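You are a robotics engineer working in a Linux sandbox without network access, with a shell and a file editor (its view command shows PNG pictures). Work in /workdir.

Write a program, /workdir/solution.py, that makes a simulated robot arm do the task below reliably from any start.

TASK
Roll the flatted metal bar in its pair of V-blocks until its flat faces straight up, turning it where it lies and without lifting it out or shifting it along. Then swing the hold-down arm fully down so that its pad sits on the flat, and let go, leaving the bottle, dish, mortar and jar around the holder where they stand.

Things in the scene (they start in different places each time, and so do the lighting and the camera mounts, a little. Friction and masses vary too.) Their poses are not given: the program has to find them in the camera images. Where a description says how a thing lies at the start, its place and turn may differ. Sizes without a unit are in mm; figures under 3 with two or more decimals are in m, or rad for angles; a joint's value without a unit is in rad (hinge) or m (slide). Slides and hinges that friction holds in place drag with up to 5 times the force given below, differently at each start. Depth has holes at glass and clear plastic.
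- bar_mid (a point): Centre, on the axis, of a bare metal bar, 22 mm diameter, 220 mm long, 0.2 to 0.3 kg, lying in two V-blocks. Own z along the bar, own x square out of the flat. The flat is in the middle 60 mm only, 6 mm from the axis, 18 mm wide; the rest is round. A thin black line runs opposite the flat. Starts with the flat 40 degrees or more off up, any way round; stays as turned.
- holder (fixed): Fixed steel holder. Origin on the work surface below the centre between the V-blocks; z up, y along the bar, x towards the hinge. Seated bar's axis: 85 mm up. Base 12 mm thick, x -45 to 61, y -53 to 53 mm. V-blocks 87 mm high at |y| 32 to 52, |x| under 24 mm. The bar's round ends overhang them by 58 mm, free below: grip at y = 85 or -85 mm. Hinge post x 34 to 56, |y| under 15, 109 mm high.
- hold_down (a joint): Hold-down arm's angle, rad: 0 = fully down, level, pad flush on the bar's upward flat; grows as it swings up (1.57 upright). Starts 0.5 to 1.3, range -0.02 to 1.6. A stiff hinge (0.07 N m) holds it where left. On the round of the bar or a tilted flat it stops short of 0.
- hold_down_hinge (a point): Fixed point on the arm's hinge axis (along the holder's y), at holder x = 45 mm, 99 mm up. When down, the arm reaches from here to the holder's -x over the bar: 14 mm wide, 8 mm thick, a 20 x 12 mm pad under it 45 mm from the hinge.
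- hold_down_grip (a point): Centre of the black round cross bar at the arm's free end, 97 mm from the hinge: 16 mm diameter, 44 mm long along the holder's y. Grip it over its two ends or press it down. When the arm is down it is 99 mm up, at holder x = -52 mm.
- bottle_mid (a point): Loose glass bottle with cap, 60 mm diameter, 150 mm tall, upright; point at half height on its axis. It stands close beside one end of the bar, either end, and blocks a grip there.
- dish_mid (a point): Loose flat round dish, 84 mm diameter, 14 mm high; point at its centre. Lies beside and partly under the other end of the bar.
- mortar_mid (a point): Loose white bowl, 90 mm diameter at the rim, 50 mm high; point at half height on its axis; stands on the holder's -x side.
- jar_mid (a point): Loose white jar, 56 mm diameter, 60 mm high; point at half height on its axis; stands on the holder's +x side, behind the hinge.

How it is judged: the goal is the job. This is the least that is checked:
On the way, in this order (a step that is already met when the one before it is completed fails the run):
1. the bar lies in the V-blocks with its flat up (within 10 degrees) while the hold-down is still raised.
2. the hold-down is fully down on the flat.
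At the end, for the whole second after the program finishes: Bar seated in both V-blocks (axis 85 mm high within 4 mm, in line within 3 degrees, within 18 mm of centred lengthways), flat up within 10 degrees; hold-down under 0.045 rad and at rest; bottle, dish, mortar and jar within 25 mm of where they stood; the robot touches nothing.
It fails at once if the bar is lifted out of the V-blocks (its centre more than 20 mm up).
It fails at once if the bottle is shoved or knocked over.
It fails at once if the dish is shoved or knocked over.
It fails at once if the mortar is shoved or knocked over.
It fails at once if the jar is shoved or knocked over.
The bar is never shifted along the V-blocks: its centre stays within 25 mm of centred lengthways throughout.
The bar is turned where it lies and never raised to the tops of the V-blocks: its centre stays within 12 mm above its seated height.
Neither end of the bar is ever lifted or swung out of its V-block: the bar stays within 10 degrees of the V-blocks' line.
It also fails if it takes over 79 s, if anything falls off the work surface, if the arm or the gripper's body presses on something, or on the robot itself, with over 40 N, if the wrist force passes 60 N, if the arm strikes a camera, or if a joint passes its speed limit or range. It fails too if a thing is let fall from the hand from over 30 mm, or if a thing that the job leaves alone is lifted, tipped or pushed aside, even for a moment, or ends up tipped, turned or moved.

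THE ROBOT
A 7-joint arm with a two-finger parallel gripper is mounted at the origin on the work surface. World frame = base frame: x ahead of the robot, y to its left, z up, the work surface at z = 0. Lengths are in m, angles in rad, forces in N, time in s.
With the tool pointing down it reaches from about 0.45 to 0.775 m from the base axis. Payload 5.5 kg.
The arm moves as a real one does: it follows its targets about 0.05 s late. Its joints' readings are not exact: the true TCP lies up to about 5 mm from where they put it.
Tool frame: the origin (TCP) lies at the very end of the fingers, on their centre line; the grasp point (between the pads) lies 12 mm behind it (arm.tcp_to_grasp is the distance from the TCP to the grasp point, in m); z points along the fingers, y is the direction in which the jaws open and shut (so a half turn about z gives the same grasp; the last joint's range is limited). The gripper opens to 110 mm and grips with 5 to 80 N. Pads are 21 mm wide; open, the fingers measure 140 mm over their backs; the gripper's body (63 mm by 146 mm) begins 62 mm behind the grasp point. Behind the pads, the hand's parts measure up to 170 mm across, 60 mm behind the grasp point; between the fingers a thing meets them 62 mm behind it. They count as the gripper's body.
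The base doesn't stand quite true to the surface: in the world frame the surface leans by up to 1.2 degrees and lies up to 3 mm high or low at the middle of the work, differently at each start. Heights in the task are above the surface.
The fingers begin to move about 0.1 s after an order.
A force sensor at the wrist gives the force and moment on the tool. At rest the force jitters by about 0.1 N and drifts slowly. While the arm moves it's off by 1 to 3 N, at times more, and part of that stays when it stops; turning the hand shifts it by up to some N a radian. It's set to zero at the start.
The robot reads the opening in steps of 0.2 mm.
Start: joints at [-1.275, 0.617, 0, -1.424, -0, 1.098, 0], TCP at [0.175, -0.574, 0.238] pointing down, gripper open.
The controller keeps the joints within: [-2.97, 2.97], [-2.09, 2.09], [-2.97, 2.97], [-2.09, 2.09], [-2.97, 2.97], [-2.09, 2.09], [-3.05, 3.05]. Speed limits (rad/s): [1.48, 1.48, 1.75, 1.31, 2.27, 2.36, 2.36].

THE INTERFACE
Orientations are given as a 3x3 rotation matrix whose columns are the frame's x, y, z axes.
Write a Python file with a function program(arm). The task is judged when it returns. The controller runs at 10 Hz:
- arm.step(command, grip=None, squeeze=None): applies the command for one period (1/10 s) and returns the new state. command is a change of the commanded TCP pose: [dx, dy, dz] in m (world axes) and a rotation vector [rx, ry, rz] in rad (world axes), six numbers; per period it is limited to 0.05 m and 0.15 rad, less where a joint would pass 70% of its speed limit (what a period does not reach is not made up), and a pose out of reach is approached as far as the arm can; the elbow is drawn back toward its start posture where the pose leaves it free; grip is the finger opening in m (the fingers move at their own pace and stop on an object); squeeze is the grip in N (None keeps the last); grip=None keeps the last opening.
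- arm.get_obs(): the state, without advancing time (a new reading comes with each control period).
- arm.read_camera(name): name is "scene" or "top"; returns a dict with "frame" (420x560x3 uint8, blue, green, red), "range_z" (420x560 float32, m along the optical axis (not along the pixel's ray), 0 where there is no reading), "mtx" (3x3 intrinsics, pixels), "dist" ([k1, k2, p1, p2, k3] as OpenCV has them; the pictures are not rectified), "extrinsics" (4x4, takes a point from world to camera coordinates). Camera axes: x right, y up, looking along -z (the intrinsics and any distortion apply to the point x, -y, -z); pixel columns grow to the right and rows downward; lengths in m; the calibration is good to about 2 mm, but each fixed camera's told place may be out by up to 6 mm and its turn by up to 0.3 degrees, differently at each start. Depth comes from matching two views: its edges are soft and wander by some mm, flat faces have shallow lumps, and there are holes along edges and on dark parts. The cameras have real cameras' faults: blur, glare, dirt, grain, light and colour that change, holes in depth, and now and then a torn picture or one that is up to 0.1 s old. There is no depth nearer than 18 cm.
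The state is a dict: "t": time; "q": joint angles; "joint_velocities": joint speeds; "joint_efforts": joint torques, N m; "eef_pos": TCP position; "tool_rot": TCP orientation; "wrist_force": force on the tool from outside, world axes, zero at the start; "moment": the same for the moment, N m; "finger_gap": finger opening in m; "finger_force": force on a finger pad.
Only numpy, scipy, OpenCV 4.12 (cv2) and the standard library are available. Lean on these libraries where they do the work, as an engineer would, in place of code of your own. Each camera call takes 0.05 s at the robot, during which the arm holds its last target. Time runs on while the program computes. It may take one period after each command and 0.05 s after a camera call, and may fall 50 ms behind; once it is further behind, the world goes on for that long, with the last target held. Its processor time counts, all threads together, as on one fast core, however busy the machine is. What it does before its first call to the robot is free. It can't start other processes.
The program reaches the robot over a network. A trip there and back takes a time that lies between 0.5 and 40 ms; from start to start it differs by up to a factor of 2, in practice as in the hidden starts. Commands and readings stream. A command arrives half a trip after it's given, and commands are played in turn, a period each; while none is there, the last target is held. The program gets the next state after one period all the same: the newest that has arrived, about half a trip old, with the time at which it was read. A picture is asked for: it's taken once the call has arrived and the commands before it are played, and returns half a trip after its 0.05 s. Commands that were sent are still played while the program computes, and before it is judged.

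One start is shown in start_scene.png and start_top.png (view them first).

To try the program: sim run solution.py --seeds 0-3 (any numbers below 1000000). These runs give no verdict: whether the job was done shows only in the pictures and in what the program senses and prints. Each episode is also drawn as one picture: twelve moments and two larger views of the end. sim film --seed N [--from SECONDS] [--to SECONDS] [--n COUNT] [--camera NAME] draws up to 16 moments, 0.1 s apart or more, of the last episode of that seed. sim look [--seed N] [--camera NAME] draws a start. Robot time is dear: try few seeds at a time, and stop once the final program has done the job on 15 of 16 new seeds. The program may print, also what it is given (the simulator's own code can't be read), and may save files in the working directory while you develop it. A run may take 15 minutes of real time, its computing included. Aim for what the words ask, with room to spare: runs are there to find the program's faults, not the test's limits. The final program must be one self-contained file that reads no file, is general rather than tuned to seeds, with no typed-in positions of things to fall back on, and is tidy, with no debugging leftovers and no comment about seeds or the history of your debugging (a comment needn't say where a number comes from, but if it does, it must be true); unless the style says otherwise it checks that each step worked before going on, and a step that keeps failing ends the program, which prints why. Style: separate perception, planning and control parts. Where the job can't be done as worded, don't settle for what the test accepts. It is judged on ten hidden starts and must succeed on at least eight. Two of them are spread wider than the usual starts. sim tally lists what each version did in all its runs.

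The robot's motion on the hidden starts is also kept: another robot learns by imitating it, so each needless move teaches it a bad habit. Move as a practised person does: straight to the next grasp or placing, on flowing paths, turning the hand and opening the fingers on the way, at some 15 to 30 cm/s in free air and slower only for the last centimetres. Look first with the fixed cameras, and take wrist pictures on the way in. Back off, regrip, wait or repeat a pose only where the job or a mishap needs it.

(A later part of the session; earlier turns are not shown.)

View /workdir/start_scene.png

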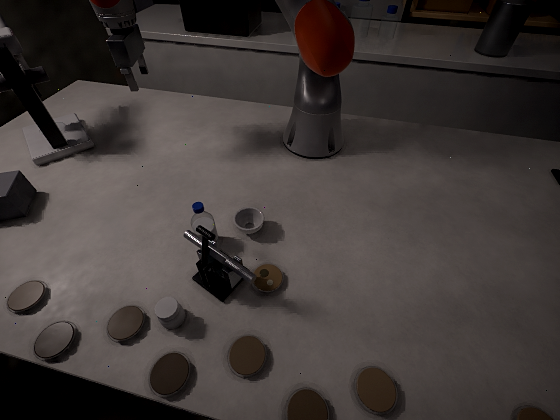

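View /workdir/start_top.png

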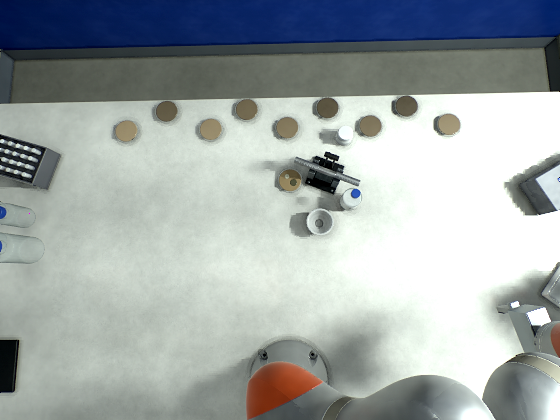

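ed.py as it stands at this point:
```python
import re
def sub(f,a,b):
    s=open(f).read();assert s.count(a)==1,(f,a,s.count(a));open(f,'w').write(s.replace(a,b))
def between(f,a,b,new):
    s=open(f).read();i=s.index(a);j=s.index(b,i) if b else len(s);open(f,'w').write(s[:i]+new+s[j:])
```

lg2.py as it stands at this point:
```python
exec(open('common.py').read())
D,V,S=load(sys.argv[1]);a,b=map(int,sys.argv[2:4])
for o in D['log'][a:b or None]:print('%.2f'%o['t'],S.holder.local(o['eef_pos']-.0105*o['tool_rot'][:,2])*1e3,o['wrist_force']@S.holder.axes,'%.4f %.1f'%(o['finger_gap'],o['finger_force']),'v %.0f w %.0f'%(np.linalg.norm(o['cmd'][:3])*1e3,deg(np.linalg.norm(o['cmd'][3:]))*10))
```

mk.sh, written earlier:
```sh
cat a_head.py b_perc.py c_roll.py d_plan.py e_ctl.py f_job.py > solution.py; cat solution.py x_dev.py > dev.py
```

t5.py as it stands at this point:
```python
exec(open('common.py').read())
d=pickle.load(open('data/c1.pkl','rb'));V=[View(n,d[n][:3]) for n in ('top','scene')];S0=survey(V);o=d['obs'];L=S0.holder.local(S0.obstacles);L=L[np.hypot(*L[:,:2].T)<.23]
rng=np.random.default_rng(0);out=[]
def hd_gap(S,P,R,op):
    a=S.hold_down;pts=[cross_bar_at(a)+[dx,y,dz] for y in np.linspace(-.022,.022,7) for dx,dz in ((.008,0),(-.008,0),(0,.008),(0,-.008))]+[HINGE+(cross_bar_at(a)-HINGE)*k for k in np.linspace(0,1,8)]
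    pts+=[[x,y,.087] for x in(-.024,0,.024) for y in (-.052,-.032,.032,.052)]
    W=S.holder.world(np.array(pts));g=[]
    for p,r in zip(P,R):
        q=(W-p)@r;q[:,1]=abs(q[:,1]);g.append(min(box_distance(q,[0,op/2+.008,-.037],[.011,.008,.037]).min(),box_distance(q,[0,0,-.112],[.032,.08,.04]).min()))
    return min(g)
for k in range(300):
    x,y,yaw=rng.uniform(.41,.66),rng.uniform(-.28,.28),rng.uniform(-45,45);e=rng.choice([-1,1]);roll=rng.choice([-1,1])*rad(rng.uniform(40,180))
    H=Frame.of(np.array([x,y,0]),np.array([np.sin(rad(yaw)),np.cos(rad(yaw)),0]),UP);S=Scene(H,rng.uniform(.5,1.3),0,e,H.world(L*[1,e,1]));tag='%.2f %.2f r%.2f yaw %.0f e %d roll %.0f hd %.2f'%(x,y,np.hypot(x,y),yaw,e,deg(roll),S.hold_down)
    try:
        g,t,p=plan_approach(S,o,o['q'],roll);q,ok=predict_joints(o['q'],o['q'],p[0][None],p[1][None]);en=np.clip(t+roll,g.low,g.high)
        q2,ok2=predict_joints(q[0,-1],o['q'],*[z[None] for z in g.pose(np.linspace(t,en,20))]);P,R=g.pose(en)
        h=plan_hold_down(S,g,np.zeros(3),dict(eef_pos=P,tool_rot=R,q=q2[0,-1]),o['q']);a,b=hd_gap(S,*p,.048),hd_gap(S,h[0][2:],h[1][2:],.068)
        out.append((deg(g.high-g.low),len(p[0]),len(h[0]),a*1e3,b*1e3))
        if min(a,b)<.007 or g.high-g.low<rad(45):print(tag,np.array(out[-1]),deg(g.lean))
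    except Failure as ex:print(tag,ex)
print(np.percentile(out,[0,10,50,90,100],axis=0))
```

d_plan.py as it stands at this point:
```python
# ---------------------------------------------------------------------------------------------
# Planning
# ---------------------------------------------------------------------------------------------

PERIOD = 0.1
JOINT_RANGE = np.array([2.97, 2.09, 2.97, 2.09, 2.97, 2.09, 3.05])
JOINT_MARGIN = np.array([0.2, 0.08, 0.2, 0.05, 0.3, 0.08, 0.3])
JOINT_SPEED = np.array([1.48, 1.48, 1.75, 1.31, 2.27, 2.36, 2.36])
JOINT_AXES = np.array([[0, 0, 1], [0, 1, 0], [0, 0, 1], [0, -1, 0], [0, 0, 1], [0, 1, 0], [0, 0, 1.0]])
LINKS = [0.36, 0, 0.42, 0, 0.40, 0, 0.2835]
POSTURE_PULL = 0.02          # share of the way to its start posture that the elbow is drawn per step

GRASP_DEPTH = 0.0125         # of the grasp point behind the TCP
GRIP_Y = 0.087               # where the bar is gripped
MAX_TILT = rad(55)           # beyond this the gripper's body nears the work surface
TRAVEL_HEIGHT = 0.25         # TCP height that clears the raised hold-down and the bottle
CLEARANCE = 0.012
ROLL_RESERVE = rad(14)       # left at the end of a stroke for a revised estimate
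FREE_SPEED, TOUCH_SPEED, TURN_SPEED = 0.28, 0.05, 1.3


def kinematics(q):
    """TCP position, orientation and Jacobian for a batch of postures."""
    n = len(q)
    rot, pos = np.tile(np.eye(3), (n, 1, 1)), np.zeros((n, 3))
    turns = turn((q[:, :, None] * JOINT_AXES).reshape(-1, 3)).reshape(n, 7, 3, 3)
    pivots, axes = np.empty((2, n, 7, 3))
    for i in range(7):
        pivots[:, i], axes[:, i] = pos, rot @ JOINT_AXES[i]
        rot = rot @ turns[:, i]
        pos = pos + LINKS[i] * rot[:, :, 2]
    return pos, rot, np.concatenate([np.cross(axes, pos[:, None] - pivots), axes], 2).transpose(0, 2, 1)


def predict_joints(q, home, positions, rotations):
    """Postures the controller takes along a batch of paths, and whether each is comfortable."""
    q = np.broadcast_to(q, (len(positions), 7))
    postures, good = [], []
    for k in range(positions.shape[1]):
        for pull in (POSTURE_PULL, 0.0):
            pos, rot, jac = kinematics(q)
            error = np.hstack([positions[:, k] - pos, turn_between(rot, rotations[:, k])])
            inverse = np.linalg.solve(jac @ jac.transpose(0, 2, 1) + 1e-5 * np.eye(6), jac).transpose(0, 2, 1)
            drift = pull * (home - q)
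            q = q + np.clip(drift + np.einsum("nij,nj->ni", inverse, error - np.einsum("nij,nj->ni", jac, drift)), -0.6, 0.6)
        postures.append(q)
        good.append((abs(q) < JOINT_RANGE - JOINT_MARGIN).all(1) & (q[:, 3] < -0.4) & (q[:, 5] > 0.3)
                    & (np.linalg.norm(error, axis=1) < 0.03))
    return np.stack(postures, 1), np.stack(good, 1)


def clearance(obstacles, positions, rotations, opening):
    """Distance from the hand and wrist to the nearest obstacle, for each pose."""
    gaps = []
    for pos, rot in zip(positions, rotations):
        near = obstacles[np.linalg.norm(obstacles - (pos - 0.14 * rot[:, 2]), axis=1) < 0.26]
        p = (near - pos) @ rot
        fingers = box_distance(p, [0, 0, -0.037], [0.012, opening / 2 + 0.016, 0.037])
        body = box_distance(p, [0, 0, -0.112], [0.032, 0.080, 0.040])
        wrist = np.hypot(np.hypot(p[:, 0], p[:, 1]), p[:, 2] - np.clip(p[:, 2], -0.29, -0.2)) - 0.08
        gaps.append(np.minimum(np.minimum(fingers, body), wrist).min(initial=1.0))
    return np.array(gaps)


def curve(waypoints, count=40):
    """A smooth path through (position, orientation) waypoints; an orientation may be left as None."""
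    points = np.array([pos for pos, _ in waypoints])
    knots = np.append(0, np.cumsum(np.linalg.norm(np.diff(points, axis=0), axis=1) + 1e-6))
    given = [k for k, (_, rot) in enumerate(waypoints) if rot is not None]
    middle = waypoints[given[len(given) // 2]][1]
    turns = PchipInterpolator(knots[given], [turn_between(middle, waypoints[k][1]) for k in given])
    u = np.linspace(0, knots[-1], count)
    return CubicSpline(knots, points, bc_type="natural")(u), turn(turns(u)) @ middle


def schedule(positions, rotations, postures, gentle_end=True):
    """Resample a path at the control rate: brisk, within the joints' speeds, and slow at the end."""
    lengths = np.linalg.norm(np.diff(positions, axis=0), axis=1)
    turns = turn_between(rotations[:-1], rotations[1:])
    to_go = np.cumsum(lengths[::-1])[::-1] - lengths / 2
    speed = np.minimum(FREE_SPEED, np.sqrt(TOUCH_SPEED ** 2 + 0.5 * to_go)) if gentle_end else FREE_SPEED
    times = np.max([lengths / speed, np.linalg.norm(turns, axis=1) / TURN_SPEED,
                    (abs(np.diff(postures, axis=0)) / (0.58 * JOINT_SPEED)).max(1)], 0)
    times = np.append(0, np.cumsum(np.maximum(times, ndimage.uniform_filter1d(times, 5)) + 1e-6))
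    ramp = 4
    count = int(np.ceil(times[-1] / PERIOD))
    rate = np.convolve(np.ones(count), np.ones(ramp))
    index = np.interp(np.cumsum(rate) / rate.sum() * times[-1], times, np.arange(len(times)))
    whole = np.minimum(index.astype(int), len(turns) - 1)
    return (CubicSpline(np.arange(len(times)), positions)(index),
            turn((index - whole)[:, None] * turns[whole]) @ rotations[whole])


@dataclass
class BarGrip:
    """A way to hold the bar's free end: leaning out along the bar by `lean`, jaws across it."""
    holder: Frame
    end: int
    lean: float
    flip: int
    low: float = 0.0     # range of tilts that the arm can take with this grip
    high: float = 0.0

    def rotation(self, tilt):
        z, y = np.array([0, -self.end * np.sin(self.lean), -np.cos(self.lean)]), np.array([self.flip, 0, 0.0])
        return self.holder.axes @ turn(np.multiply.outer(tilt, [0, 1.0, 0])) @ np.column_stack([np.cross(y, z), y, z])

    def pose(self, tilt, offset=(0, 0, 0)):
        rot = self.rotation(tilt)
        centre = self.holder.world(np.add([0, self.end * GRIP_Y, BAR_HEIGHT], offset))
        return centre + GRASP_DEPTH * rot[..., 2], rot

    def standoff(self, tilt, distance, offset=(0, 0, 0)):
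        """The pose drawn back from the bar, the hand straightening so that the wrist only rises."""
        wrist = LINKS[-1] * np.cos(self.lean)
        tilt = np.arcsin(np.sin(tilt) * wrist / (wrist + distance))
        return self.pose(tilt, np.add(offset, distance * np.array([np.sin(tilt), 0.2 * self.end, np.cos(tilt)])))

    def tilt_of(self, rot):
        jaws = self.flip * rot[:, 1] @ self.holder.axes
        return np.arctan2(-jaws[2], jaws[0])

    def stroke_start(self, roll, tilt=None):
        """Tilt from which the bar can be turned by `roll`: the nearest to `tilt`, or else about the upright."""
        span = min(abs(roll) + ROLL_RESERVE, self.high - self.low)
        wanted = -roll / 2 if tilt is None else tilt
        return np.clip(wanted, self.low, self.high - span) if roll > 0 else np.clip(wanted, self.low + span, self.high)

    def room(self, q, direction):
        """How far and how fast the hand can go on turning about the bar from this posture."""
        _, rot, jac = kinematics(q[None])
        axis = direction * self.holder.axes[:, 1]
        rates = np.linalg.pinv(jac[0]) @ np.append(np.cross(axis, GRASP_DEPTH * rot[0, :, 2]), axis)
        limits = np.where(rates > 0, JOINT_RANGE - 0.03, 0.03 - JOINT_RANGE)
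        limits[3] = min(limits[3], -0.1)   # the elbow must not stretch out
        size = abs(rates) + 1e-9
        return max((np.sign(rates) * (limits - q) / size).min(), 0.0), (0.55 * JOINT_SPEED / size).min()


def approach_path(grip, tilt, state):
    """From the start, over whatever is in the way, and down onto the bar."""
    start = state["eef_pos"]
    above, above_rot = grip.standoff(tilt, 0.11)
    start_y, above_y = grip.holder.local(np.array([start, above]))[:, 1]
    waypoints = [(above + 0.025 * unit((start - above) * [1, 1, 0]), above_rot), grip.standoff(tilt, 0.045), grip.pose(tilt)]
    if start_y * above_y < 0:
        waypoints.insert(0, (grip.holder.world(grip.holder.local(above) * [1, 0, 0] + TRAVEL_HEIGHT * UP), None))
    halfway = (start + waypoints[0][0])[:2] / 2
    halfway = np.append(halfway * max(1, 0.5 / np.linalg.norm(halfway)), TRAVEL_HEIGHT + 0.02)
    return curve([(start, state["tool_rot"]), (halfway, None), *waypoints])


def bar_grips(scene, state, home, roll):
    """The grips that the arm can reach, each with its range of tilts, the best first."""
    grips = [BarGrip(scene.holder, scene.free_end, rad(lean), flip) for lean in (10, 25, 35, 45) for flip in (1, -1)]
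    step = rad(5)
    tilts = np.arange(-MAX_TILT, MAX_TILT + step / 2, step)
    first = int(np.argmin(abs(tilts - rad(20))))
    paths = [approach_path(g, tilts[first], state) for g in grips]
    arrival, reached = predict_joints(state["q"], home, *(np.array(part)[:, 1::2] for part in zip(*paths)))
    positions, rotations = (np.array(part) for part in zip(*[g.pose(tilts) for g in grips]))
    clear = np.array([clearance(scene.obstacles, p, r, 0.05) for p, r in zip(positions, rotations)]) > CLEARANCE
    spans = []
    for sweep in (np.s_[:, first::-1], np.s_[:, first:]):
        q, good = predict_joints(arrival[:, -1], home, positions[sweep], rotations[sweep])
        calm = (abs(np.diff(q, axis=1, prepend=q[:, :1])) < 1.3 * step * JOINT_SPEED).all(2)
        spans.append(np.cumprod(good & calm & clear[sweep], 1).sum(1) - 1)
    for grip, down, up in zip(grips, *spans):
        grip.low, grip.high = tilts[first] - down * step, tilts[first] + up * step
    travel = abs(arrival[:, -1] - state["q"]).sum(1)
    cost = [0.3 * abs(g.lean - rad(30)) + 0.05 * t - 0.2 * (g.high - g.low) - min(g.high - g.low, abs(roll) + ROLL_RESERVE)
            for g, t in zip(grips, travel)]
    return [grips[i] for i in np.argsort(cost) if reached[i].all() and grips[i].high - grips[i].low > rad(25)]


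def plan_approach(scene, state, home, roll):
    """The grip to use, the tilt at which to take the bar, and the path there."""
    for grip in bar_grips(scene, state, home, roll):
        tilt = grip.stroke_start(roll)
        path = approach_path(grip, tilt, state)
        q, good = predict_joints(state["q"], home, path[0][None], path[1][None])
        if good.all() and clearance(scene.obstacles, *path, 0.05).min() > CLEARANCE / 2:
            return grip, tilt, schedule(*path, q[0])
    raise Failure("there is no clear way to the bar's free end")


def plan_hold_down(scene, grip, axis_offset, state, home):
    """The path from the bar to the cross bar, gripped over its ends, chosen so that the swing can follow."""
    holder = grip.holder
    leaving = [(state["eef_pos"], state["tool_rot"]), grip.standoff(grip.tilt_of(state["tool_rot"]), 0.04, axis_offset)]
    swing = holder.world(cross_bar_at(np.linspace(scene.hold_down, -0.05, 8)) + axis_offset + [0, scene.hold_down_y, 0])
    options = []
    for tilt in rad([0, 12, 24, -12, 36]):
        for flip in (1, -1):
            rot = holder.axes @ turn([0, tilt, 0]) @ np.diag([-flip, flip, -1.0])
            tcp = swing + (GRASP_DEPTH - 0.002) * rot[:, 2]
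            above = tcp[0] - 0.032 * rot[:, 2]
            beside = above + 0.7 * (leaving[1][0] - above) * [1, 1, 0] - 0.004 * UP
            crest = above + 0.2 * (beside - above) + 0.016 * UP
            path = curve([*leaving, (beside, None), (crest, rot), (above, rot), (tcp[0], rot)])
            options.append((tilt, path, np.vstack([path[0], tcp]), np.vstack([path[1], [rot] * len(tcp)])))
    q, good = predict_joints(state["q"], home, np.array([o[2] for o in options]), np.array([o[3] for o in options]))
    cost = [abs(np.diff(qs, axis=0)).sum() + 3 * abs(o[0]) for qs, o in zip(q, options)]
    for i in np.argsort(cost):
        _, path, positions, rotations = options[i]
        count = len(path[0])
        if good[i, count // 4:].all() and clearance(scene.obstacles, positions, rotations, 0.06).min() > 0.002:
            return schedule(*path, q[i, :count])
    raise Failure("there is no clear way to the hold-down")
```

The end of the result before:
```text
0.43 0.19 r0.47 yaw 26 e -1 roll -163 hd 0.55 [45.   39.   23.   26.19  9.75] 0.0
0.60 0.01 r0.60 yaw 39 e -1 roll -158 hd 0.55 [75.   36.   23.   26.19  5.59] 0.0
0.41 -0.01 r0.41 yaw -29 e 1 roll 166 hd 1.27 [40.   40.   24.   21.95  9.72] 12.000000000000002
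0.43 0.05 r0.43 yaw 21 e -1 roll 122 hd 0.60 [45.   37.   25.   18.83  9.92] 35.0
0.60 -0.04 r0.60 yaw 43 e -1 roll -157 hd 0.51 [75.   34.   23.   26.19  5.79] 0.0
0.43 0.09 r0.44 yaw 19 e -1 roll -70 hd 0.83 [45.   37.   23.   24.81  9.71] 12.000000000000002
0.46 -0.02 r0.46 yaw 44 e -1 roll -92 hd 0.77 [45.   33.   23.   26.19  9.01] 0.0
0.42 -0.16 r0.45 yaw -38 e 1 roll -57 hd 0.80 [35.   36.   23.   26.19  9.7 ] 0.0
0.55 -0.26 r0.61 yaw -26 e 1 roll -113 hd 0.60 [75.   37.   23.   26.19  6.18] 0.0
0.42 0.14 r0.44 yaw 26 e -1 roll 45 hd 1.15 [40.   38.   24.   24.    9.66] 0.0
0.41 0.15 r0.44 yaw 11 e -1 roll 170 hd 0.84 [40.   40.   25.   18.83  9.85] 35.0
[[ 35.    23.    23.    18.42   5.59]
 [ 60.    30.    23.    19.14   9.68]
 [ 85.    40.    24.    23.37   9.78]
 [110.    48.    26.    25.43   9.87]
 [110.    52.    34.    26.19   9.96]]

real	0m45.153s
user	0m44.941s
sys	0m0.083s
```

```bash
cd /workdir; python3 - <<'E'
from ed import *
sub('t5.py',"    W=S.holder.world","    pts+=[[.011*np.cos(t),y,.085+.011*np.sin(t)] for t in np.arange(0,6.2,.78) for y in np.linspace(-.11,.11,23)]\n    W=S.holder.world")
sub('t5.py',"if min(a,b)<.007 or g.high-g.low<rad(45)","if min(a,b)<.0085")
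sub('d_plan.py','0.04, axis_offset)','0.05, axis_offset)')
E
export OMP_NUM_THREADS=1 OPENBLAS_NUM_THREADS=1; python3 t5.py
```

```text
0.44 -0.24 r0.50 yaw 3 e 1 roll -153 hd 0.52 there is no clear way to the hold-down
0.49 -0.07 r0.49 yaw -1 e 1 roll -155 hd 0.64 there is no clear way to the hold-down
0.41 -0.20 r0.46 yaw 28 e -1 roll -118 hd 0.54 there is no clear way to the hold-down
0.64 -0.10 r0.65 yaw -16 e 1 roll -138 hd 0.59 there is no clear way to the hold-down
0.58 -0.16 r0.60 yaw -9 e 1 roll -75 hd 1.12 there is no clear way to the hold-down
0.56 0.27 r0.62 yaw 19 e -1 roll -124 hd 1.21 there is no clear way to the hold-down
[[ 35.    23.    23.    11.05   8.83]
 [ 60.    30.3   23.    11.69   9.66]
 [ 85.    40.    24.    12.4    9.75]
 [110.    48.    26.    13.17   9.86]
 [110.    52.    29.    13.73  10.  ]]
```

```bash
cd /workdir; sed 's/    for i in np.argsort(cost):\r//' d_plan.py > /dev/null; python3 - <<'E'
s=open('t5.py').read().replace("exec(open('common.py').read())","""exec(open('common.py').read())
src=open('d_plan.py').read().replace('''    raise Failure("there is no clear way to the hold-down")''','''    i=np.argmin(cost);b=np.where(~good[i])[0];print(b,q[i,b[len(b)//2]] if len(b) else '',clearance(scene.obstacles,*options[i][2:],.06).min(),good.sum(1))
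    raise Failure("no way")''');exec(src)""")
open('t6.py','w').write(s)
E
export OMP_NUM_THREADS=1 OPENBLAS_NUM_THREADS=1; python3 t6.py
```

```text
[ 7  8  9 10 11] [-0.12  0.7   0.3  -2.05 -1.29  1.05 -0.28] 0.016411497625816486 [43  9 43 12 43 14 20  8 42 15]
0.44 -0.24 r0.50 yaw 3 e 1 roll -153 hd 0.52 no way
[ 1  2  3  4  5  6  7  8  9 10 11 12 13] [ 0.35  0.82  0.25 -2.06 -1.47  1.18  0.48] 0.016411497625816448 [35 29 36 26 37 23  4  4 37 20]
0.49 -0.07 r0.49 yaw -1 e 1 roll -155 hd 0.64 no way
[ 2  3  4  5  6  7  8  9 10 11 12 13 37 38 39 40 41 42 43 44 45 46 47] [-1.57  0.77  0.49 -2.04  0.79  0.8  -0.24] 0.016411497625816448 [25  4 37  7 38  9  2  4 38 11]
0.41 -0.20 r0.46 yaw 28 e -1 roll -118 hd 0.54 no way
[ 1  2  3  4  5  6  7  8  9 10 11 12] [-0.12  0.85  0.41 -2.09 -2.27  0.99  0.57] 0.016411497625816434 [36  8 37  9 37  8 37  7 37  8]
0.64 -0.10 r0.65 yaw -16 e 1 roll -138 hd 0.59 no way
[ 1  2  3  4  5  6  7  8  9 10 11 12] [-0.02  0.81  0.32 -2.08 -1.87  1.07  0.37] 0.016411497625816472 [36  7 37  8 38 10 35  5 38 11]
0.58 -0.16 r0.60 yaw -9 e 1 roll -75 hd 1.12 no way
[ 0  1  2  3  4  5  6  7  8  9 10 11 12] [ 1.47  1.06 -0.99 -2.1  -0.98 -0.06  0.68] 0.016506901898739094 [36 32 36 32 37 32 35 31 37 32]
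0.56 0.27 r0.62 yaw 19 e -1 roll -124 hd 1.21 no way
[[ 35.    23.    23.    11.05   8.83]
 [ 60.    30.3   23.    11.69   9.66]
 [ 85.    40.    24.    12.4    9.75]
 [110.    48.    26.    13.17   9.86]
 [110.    52.    29.    13.73  10.  ]]
```

```bash
cd /workdir; python3 - <<'E'
from ed import *
f='d_plan.py'
sub(f,'''the hand straightening so that the wrist only rises."""''','''the hand straightening so that the wrist stays within reach."""''')
sub(f,'wrist / (wrist + distance))','wrist / (wrist + distance * (1.0 if tilt > 0 else 1.9)))')
sub(f,'+ 3 * abs(o[0]) for qs, o in zip(q, options)]','+ 3 * abs(o[0]) + 0.3 * (~ok).sum() for qs, ok, o in zip(q, good, options)]')
sub(f,'good[i, count // 4:].all() and clearance(scene.obstacles, positions, rotations, 0.06).min() > 0.002','good[i, count // 2:].all() and clearance(scene.obstacles, positions, rotations, CROSS_OPENING).min() > 0')
E
export OMP_NUM_THREADS=1 OPENBLAS_NUM_THREADS=1; python3 t6.py; sh mk.sh; sim run dev.py --seeds 14-17
```

```text
[[ 35.    23.    23.    10.19   9.63]
 [ 60.    30.9   23.    10.83   9.66]
 [ 85.    40.    24.    12.18   9.76]
 [110.    47.1   26.1   13.11   9.86]
 [110.    52.    34.    13.73  10.  ]]
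seed 14: ran (15.87 s, 0.35 s of it while the program computed)
  peaks (forces smoothed over 0.04 s; joint_speed as a share of its limit): {'wrist_N': 20.58, 'joint_speed': 0.41}
  printed:
    holder [0.545 0.031 0.002] yaw -19 hd 0.48 end -1 lean 35 flip 1 range -55 40 tilt 31 roll -62
    Turned the bar by -61 degrees; the flat is seen 0.5 degrees off up.
    The hold-down met its stop at about -0.081 rad.
    start 61.9(1.00) -25:61.2(1.00) -50:60.7(1.00) -61:60.5(1.00) -61:61.2(1.00)
seed 15: ran (20.47 s, 0.33 s of it while the program computed)
  peaks (forces smoothed over 0.04 s; joint_speed as a share of its limit): {'wrist_N': 20.86, 'joint_speed': 0.56}
  printed:
    holder [ 0.468  0.026 -0.002] yaw 24 hd 1.10 end -1 lean 45 flip 1 range 0 55 tilt 5 roll 90
    Turned the bar by 85 degrees; the flat is seen 2.6 degrees off up.
    The hold-down met its stop at about -0.108 rad.
    start -90.2(1.00) 25:-86.1(1.00) 49:-84.6(1.00) 50:-85.7(1.00) 76:-88.0(1.00) 88:-85.3(1.00) 85:-84.0(1.00) 85:-82.7(1.00)
seed 16: ran (22.37 s, 0.33 s of it while the program computed)
  peaks (forces smoothed over 0.04 s; joint_speed as a share of its limit): {'wrist_N': 21.97, 'joint_speed': 0.59}
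  printed:
    holder [ 0.598  0.053 -0.001] yaw 8 hd 0.95 end 1 lean 25 flip -1 range -55 30 tilt -50 roll 128
    Turned the bar by 125 degrees; the flat is seen 0.8 degrees off up.
    The hold-down met its stop at about -0.082 rad.
    start -127.9(1.00) 80:-127.6(1.00) 127:-124.8(1.00) 125:-124.3(1.00) 125:-124.0(1.00)
seed 17: ran (21.49 s, 0.36 s of it while the program computed)
  peaks (forces smoothed over 0.04 s; joint_speed as a share of its limit): {'wrist_N': 16.9, 'joint_speed': 0.6}
  printed:
    holder [ 0.6   -0.15  -0.001] yaw 7 hd 1.16 end -1 lean 35 flip 1 range -55 25 tilt -55 roll 152
    Turned the bar by 152 degrees; the flat is seen 0.7 degrees off up.
    The hold-down met its stop at about -0.085 rad.
    start -152.1(1.00) 80:-152.0(1.00) 152:-150.9(1.00) 152:-151.2(1.00)
seed 14 drawn, picture: /workdir/pics/film_25_14.png
seed 15 drawn, picture: /workdir/pics/film_25_15.png
seed 16 drawn, picture: /workdir/pics/film_25_16.png
seed 17 drawn, picture: /workdir/pics/film_25_17.png
4 run
```

```bash
cd /workdir; python3 lg2.py data/g0.468_0.026.pkl 60 0
```

View /workdir/pics/film_25_15.png

```text
6.85 [  0.07 -85.45  83.05] [-0.63  0.17  3.2 ] 0.0216 18.0 v 0 w 30
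6.95 [  0.02 -85.46  83.11] [-0.44  0.18  3.31] 0.0216 18.0 v 0 w 32
7.05 [ -0.08 -85.46  83.15] [-0.2  -0.07  3.26] 0.0216 18.0 v 1 w 34
7.15 [ -0.14 -85.44  83.2 ] [0.03 0.16 3.58] 0.0216 18.0 v 0 w 30
7.25 [ -0.15 -85.45  83.27] [ 0.49 -0.21  4.69] 0.0216 18.0 v 0 w 22
7.35 [ -0.16 -85.5   83.31] [ 0.66 -0.2   4.25] 0.0216 18.0 v 0 w 13
7.55 [ -0.15 -85.48  83.4 ] [0.27 0.22 3.33] 0.0216 18.0 v 0 w 4
7.65 [ -0.12 -85.49  83.39] [0.33 0.16 3.42] 0.0216 18.0 v 0 w 0
7.75 [ -0.11 -85.57  83.25] [0.21 0.06 0.2 ] 0.0313 0.0 v 0 w 0
7.95 [ -0.13 -85.51  83.08] [ 0.32 -0.36 -0.24] 0.0330 0.0 v 0 w 18
8.05 [ -0.07 -85.49  82.98] [ 0.02 -0.01  0.26] 0.0330 0.0 v 1 w 36
8.15 [  0.02 -85.43  82.88] [-0.02 -0.05  0.4 ] 0.0330 0.0 v 1 w 54
8.25 [  0.2  -85.31  82.76] [ 0.36 -0.   -0.15] 0.0330 0.0 v 1 w 73
8.35 [  0.32 -85.32  82.76] [-0.3   0.02  0.23] 0.0330 0.0 v 1 w 73
8.45 [  0.45 -85.29  82.67] [ 0.46 -0.35  0.62] 0.0330 0.0 v 1 w 73
8.55 [  0.62 -85.27  82.59] [ 0.34 -0.33  0.24] 0.0330 0.0 v 1 w 71
8.65 [  0.53 -85.42  82.57] [-0.28  0.18  0.41] 0.0330 0.0 v 1 w 51
8.75 [  0.53 -85.54  82.53] [ 0.07 -0.2   0.43] 0.0330 0.0 v 0 w 32
8.85 [  0.53 -85.58  82.5 ] [-0.02 -0.23  0.35] 0.0330 0.0 v 0 w 16
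8.95 [  0.6  -85.64  82.47] [-0.01 -0.18  0.16] 0.0330 0.0 v 0 w 0
9.05 [  0.64 -85.6   82.45] [ 0.15 -0.05  0.32] 0.0304 0.0 v 0 w 0
9.15 [  0.66 -85.58  82.44] [0.17 0.05 0.04] 0.0274 0.0 v 0 w 0
9.25 [  0.66 -85.56  82.45] [-0.03 -0.16  0.48] 0.0245 0.0 v 0 w 0
9.35 [  0.68 -85.57  82.44] [ 0.75 -0.34  0.76] 0.0219 5.0 v 0 w 0
9.45 [  0.72 -85.58  82.44] [ 0.31 -0.24  0.86] 0.0219 5.0 v 0 w 0
9.55 [  0.74 -85.56  82.45] [0.57 0.04 0.29] 0.0220 1.1 v 0 w 0
9.65 [  0.72 -85.57  82.44] [0.46 0.04 0.66] 0.0216 18.0 v 0 w 0
9.75 [  0.67 -85.58  82.32] [ 0.18 -0.81  0.56] 0.0216 18.0 v 0 w 11
9.85 [  0.62 -85.54  82.13] [-0.19 -0.28  3.55] 0.0216 18.0 v 0 w 22
9.95 [  0.54 -85.42  82.11] [-0.37  0.12  3.97] 0.0216 18.0 v 1 w 33
10.05 [  0.44 -85.41  82.16] [-0.25  0.4   3.21] 0.0216 18.0 v 1 w 41
10.15 [  0.33 -85.37  82.2 ] [-0.99 -0.53  3.2 ] 0.0216 18.0 v 1 w 41
10.25 [  0.17 -85.39  82.23] [-0.98 -0.31  3.08] 0.0216 18.0 v 1 w 41
10.35 [  0.03 -85.42  82.27] [-0.74 -0.01  2.23] 0.0216 18.0 v 1 w 42
10.45 [ -0.12 -85.44  82.31] [-0.28 -0.33  3.04] 0.0216 18.0 v 1 w 43
10.66 [ -0.32 -85.47  82.4 ] [-0.03  0.3   1.71] 0.0216 18.0 v 1 w 39
10.76 [ -0.39 -85.47  82.35] [-0.24 -0.29  3.85] 0.0216 18.0 v 0 w 30
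10.86 [ -0.46 -85.46  82.37] [ 0.03 -0.12  4.39] 0.0216 18.0 v 0 w 22
10.96 [ -0.49 -85.43  82.45] [-0.06  0.53  4.27] 0.0216 18.0 v 0 w 13
11.06 [ -0.54 -85.42  82.5 ] [-0.05  0.48  3.84] 0.0216 18.0 v 0 w 4
11.26 [ -0.53 -85.49  82.51] [-0.01  0.04  4.  ] 0.0216 18.0 v 0 w 11
11.36 [ -0.52 -85.5   82.53] [ 0.35 -0.14  3.06] 0.0216 18.0 v 0 w 13
11.46 [ -0.48 -85.53  82.58] [ 0.43 -0.03  2.52] 0.0216 18.0 v 0 w 4
11.66 [ -0.43 -85.52  82.55] [ 0.56 -0.85  3.45] 0.0216 18.0 v 0 w 0
11.76 [ -0.43 -85.58  82.43] [ 0.28 -0.22  0.1 ] 0.0313 0.0 v 0 w 0
11.97 [  1.61 -86.36  85.08] [-0.29 -0.18 -0.  ] 0.0330 0.0 v 7 w 12
12.07 [  7.8  -88.89  93.14] [-0.51  0.19 -0.42] 0.0573 0.0 v 14 w 24
12.17 [ 17.23 -92.59 107.28] [ 0.07 -0.84 -0.8 ] 0.0667 0.0 v 21 w 38
12.27 [ 25.75 -95.51 126.27] [ 0.7  -0.15 -0.32] 0.0678 0.0 v 21 w 56
12.37 [ 29.58 -95.53 142.99] [ 0.49 -0.45  0.8 ] 0.0679 0.0 v 12 w 73
12.47 [ 30.38 -93.85 153.94] [ 0.5  -0.18  0.46] 0.0679 0.0 v 9 w 74
12.57 [ 30.21 -91.71 162.72] [ 0.48 -0.16  0.82] 0.0679 0.0 v 8 w 74
12.67 [ 29.64 -89.13 170.65] [ 0.14  0.46 -0.16] 0.0679 0.0 v 8 w 74
12.77 [ 28.74 -86.17 177.97] [ 0.07  0.46 -0.09] 0.0679 0.0 v 7 w 74
12.87 [ 27.63 -82.75 184.9 ] [ 0.4   0.71 -0.48] 0.0679 0.0 v 7 w 74
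12.97 [ 26.31 -78.89 191.56] [ 0.59 -0.44 -0.35] 0.0679 0.0 v 7 w 74
13.07 [ 24.78 -74.51 198.06] [ 0.17 -0.2   0.35] 0.0679 0.0 v 8 w 74
13.17 [ 23.19 -69.52 204.45] [ 0.47 -0.14  0.84] 0.0679 0.0 v 8 w 74
13.27 [ 21.46 -63.8  210.77] [ 0.26 -0.13  0.43] 0.0679 0.0 v 8 w 74
13.37 [ 19.6  -57.13 217.04] [-0.22 -0.25  0.27] 0.0679 0.0 v 9 w 74
13.47 [ 17.63 -49.26 223.19] [-0.16 -0.37 -0.24] 0.0679 0.0 v 10 w 74
13.57 [ 15.49 -39.72 228.86] [-0.5  -1.06 -0.78] 0.0679 0.0 v 11 w 74
13.67 [ 13.12 -27.31 232.67] [0.04 0.23 0.11] 0.0679 0.0 v 14 w 64
13.77 [ 10.87 -13.16 230.17] [-0.53  0.21  0.45] 0.0679 0.0 v 15 w 14
13.87 [  9.03  -3.   219.95] [-0.25  0.61  0.46] 0.0679 0.0 v 14 w 0
13.97 [  7.12   0.95 208.03] [-0.61  0.31 -0.34] 0.0679 0.0 v 11 w 0
14.07 [  5.06   1.24 198.15] [-0.1   0.23  0.16] 0.0679 0.0 v 9 w 0
14.17 [  3.45   0.45 191.22] [-0.27 -0.03 -0.21] 0.0679 0.0 v 6 w 0
14.27 [  2.55  -0.21 187.14] [-0.34 -0.03  0.2 ] 0.0679 0.0 v 3 w 0
14.37 [  1.97  -0.59 184.93] [-0.09 -0.    0.23] 0.0679 0.0 v 2 w 0
14.47 [  1.8   -0.72 184.21] [-0.21 -0.14  0.14] 0.0679 0.0 v 0 w 0
14.57 [  1.84  -0.7  184.25] [-0.24 -0.12  0.11] 0.0654 0.0 v 0 w 0
14.67 [  1.83  -0.71 184.26] [-0.22  0.02  0.48] 0.0623 0.0 v 0 w 0
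14.77 [  1.83  -0.72 184.25] [-0.07  0.03  0.1 ] 0.0594 0.0 v 0 w 0
14.87 [  1.85  -0.7  184.28] [-0.12 -0.02  0.18] 0.0564 0.0 v 0 w 0
14.97 [  1.84  -0.69 184.26] [-0.02  0.05  0.21] 0.0534 0.0 v 0 w 0
15.07 [  1.86  -0.71 184.27] [-0.13  0.    0.14] 0.0503 0.0 v 0 w 0
15.17 [  1.83  -0.69 184.25] [-0.3   0.05  0.27] 0.0474 0.0 v 0 w 0
15.27 [  1.83  -0.94 184.25] [ 0.32 -6.25  1.3 ] 0.0444 3.0 v 0 w 0
15.37 [  1.85  -1.33 184.26] [-0.22 -1.28  1.08] 0.0439 5.0 v 1 w 0
15.47 [  1.82  -1.41 184.25] [-0.24  0.49  0.14] 0.0441 1.2 v 0 w 0
15.57 [  1.82  -1.38 184.25] [-0.16  0.39  0.05] 0.0436 22.0 v 0 w 0
15.67 [  0.66  -1.4  183.63] [ 1.21 -1.07  6.16] 0.0436 22.0 v 3 w 0
15.77 [ -3.09  -1.42 181.68] [ 1.64 -1.85  7.47] 0.0436 22.0 v 6 w 0
15.87 [ -9.4   -1.48 177.88] [ 0.8  -1.29  8.1 ] 0.0436 22.0 v 9 w 0
15.97 [-17.36  -1.57 172.11] [-0.12 -2.62  9.52] 0.0436 22.0 v 11 w 0
16.07 [-25.42  -1.66 164.96] [-1.97 -1.65  9.39] 0.0436 22.0 v 11 w 0
16.17 [-32.62  -1.76 157.03] [-3.13 -1.23  9.28] 0.0436 22.0 v 11 w 0
16.27 [-38.95  -1.85 148.38] [-3.96 -0.69  9.46] 0.0436 22.0 v 11 w 0
16.37 [-44.3   -1.9  139.07] [-6.   -0.53  8.71] 0.0436 22.0 v 11 w 0
16.47 [-48.62  -2.   129.29] [-6.37 -0.72  8.27] 0.0436 22.0 v 11 w 0
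16.57 [-51.76  -2.02 119.79] [-7.8  -0.31  7.47] 0.0436 22.0 v 9 w 0
16.67 [-53.51  -2.06 112.4 ] [-6.53 -0.75  6.86] 0.0436 22.0 v 6 w 0
16.77 [-54.35  -2.06 107.58] [-5.61 -0.33  5.87] 0.0436 22.0 v 4 w 0
16.87 [-54.81  -2.09 104.45] [-4.16 -0.35  5.55] 0.0436 22.0 v 3 w 0
16.97 [-55.06  -2.1  102.41] [-3.86 -0.37  5.73] 0.0436 22.0 v 2 w 0
17.07 [-55.26  -2.09 101.08] [-2.98 -0.08  5.53] 0.0436 22.0 v 1 w 0
17.17 [-55.38  -2.1  100.02] [-2.54 -0.37  5.34] 0.0436 22.0 v 1 w 0
17.27 [-55.45  -2.11  98.96] [-2.66 -0.15  5.27] 0.0436 22.0 v 1 w 0
17.37 [-55.56  -2.11  97.9 ] [-2.41 -0.32  5.23] 0.0436 22.0 v 1 w 0
17.47 [-55.66  -2.12  96.82] [-2.17 -0.44  5.08] 0.0436 22.0 v 1 w 0
17.57 [-55.69  -2.14  95.77] [-2.07 -0.21  5.08] 0.0436 22.0 v 1 w 0
17.67 [-55.76  -2.13  94.68] [-2.68  0.29  5.31] 0.0436 22.0 v 1 w 0
17.77 [-55.78  -2.14  93.63] [-2.28 -0.01  5.05] 0.0436 22.0 v 1 w 0
17.87 [-55.83  -2.14  92.54] [-2.84  0.13  5.  ] 0.0436 22.0 v 1 w 0
17.97 [-55.85  -2.14  91.47] [-2.46 -0.04  5.35] 0.0436 22.0 v 1 w 0
18.07 [-55.83  -2.15  90.4 ] [-2.53 -0.12  5.24] 0.0436 22.0 v 1 w 0
18.17 [-55.87  -2.15  89.32] [-2.41 -0.27  5.23] 0.0436 22.0 v 1 w 0
18.27 [-55.84  -2.18  88.27] [-3.08 -0.24  7.65] 0.0436 22.0 v 1 w 0
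18.37 [-55.81  -2.16  87.32] [-4.44 -0.98 19.27] 0.0436 22.0 v 1 w 0
18.47 [-55.82  -2.17  86.91] [-4.58 -1.23 21.26] 0.0436 22.0 v 0 w 0
18.57 [-55.67  -2.21  86.66] [-0.22 -0.1   0.22] 0.0556 0.0 v 0 w 0
18.67 [-55.19  -2.26  89.53] [-0.19 -0.06 -0.14] 0.0578 0.0 v 6 w 0
18.77 [-53.32  -2.23  98.22] [-0.28 -0.22 -0.59] 0.0579 0.0 v 12 w 0
18.87 [-50.17  -2.28 112.66] [-1.1  -0.39 -0.34] 0.0581 0.0 v 17 w 0
18.97 [-46.39  -2.19 129.91] [-0.47 -0.54  0.07] 0.0581 0.0 v 18 w 0
19.07 [-43.28  -2.14 144.17] [ 0.05 -0.09  0.09] 0.0581 0.0 v 12 w 0
19.17 [-41.5   -2.14 152.6 ] [ 0.26 -0.19  0.39] 0.0581 0.0 v 6 w 0
```

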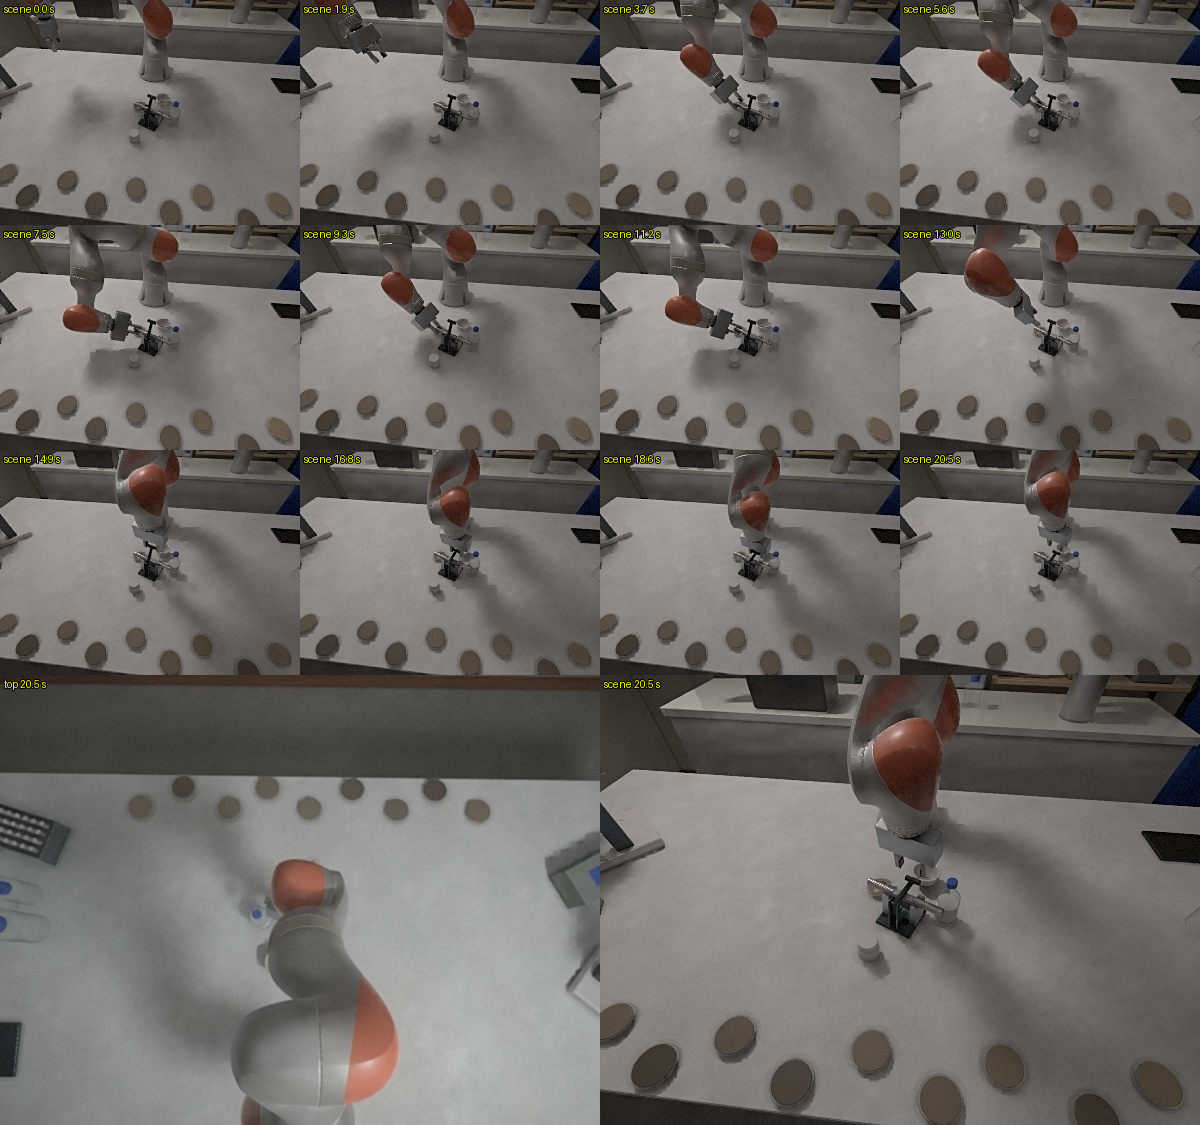

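```bash
cd /workdir; cat > x_audit.py <<'E'
def lower_hold_down(hand,scene,R):
    arm=hand.arm;g=R.grip;t0=R.turned;W=[BarWatch(v,scene) for v in G['V']];L=np.zeros((2,len(ROLLS)));sg=1 if t0>0 else -1;nxt=80
    for w in W:w.middle=w.middle&False
    while abs(R.turned-t0)<rad(235):
        R.swing_back(g.low if sg>0 else g.high);R.take()
        while abs(R.turned-t0)<rad(235):
            goal=t0+sg*rad(nxt)
            while R.advance(goal-R.turned):pass
            if abs(goal-R.turned)>.02:break
            nxt+=16;p=dict(roll=R.turned,tag='roll')
            for i,(w,v) in enumerate(zip(W,G['V'])):
                c=arm.read_camera(v.name);L[i]+=w.score(c['frame'],c['range_z'],R.turned-t0,True)
                u=v.pixels(v.bar_axes()[0]).astype(int);s=np.s_[max(u[1]-70,0):u[1]+70,max(u[0]-70,0):u[0]+70];p[v.name]=(s,c['frame'][s].copy(),c['range_z'][s].copy())
            G['pics'].append(p)
        R.let_go()
    def peak(L):
        i=L.argmax();a,b,c=L[i-1],L[i],L[(i+1)%len(L)];return deg(wrap(ROLLS[i]+ROLL_STEP*.5*(a-c)/(a-2*b+c-1e-9)))
    print('AUDIT: flat was left at top %.1f scene %.1f both %.1f (start %.1f)'%(peak(L[0]),peak(L[1]),peak(L.sum(0)),peak(L.sum(0))-deg(t0)))
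E
cat dev.py x_audit.py | sed "s#data/g%#data/a%#" > audit.py; sim run audit.py --seeds 13-15 | grep -v picture
```

```text
seed 13: ran (31.43 s, 0.34 s of it while the program computed)
  peaks (forces smoothed over 0.04 s; joint_speed as a share of its limit): {'wrist_N': 6.51, 'joint_speed': 0.58}
  printed:
    holder [0.478 0.149 0.001] yaw 12 hd 0.56 end 1 lean 25 flip -1 range -55 45 tilt -55 roll 87
    Turned the bar by 88 degrees; the flat is seen 0.4 degrees off up.
    AUDIT: flat was left at top -8.8 scene 1.3 both -2.7 (start -90.7)
    start -86.9(1.00) 25:-86.5(1.00) 50:-87.8(1.00) 76:-88.0(1.00) 88:-88.0(1.00) 88:-87.6(1.00)
seed 14: ran (29.3 s, 0.35 s of it while the program computed)
  peaks (forces smoothed over 0.04 s; joint_speed as a share of its limit): {'wrist_N': 5.71, 'joint_speed': 0.56}
  printed:
    holder [0.545 0.031 0.002] yaw -19 hd 0.48 end -1 lean 35 flip 1 range -55 40 tilt 31 roll -62
    Turned the bar by -61 degrees; the flat is seen 0.5 degrees off up.
    AUDIT: flat was left at top -1.2 scene -0.3 both -0.7 (start 60.0)
    start 61.9(1.00) -25:61.2(1.00) -50:60.7(1.00) -61:60.5(1.00) -61:61.2(1.00)
seed 15: ran (34.79 s, 0.33 s of it while the program computed)
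  peaks (forces smoothed over 0.04 s; joint_speed as a share of its limit): {'wrist_N': 5.03, 'joint_speed': 0.56}
  printed:
    holder [ 0.468  0.026 -0.002] yaw 24 hd 1.10 end -1 lean 45 flip 1 range 0 55 tilt 5 roll 90
    Turned the bar by 85 degrees; the flat is seen 2.8 degrees off up.
    AUDIT: flat was left at top 1.4 scene 1.0 both 1.3 (start -83.9)
    start -90.2(1.00) 25:-86.0(1.00) 49:-84.5(1.00) 50:-85.6(1.00) 76:-88.2(1.00) 88:-85.2(1.00) 85:-84.0(1.00) 85:-82.3(1.00)
3 run
```

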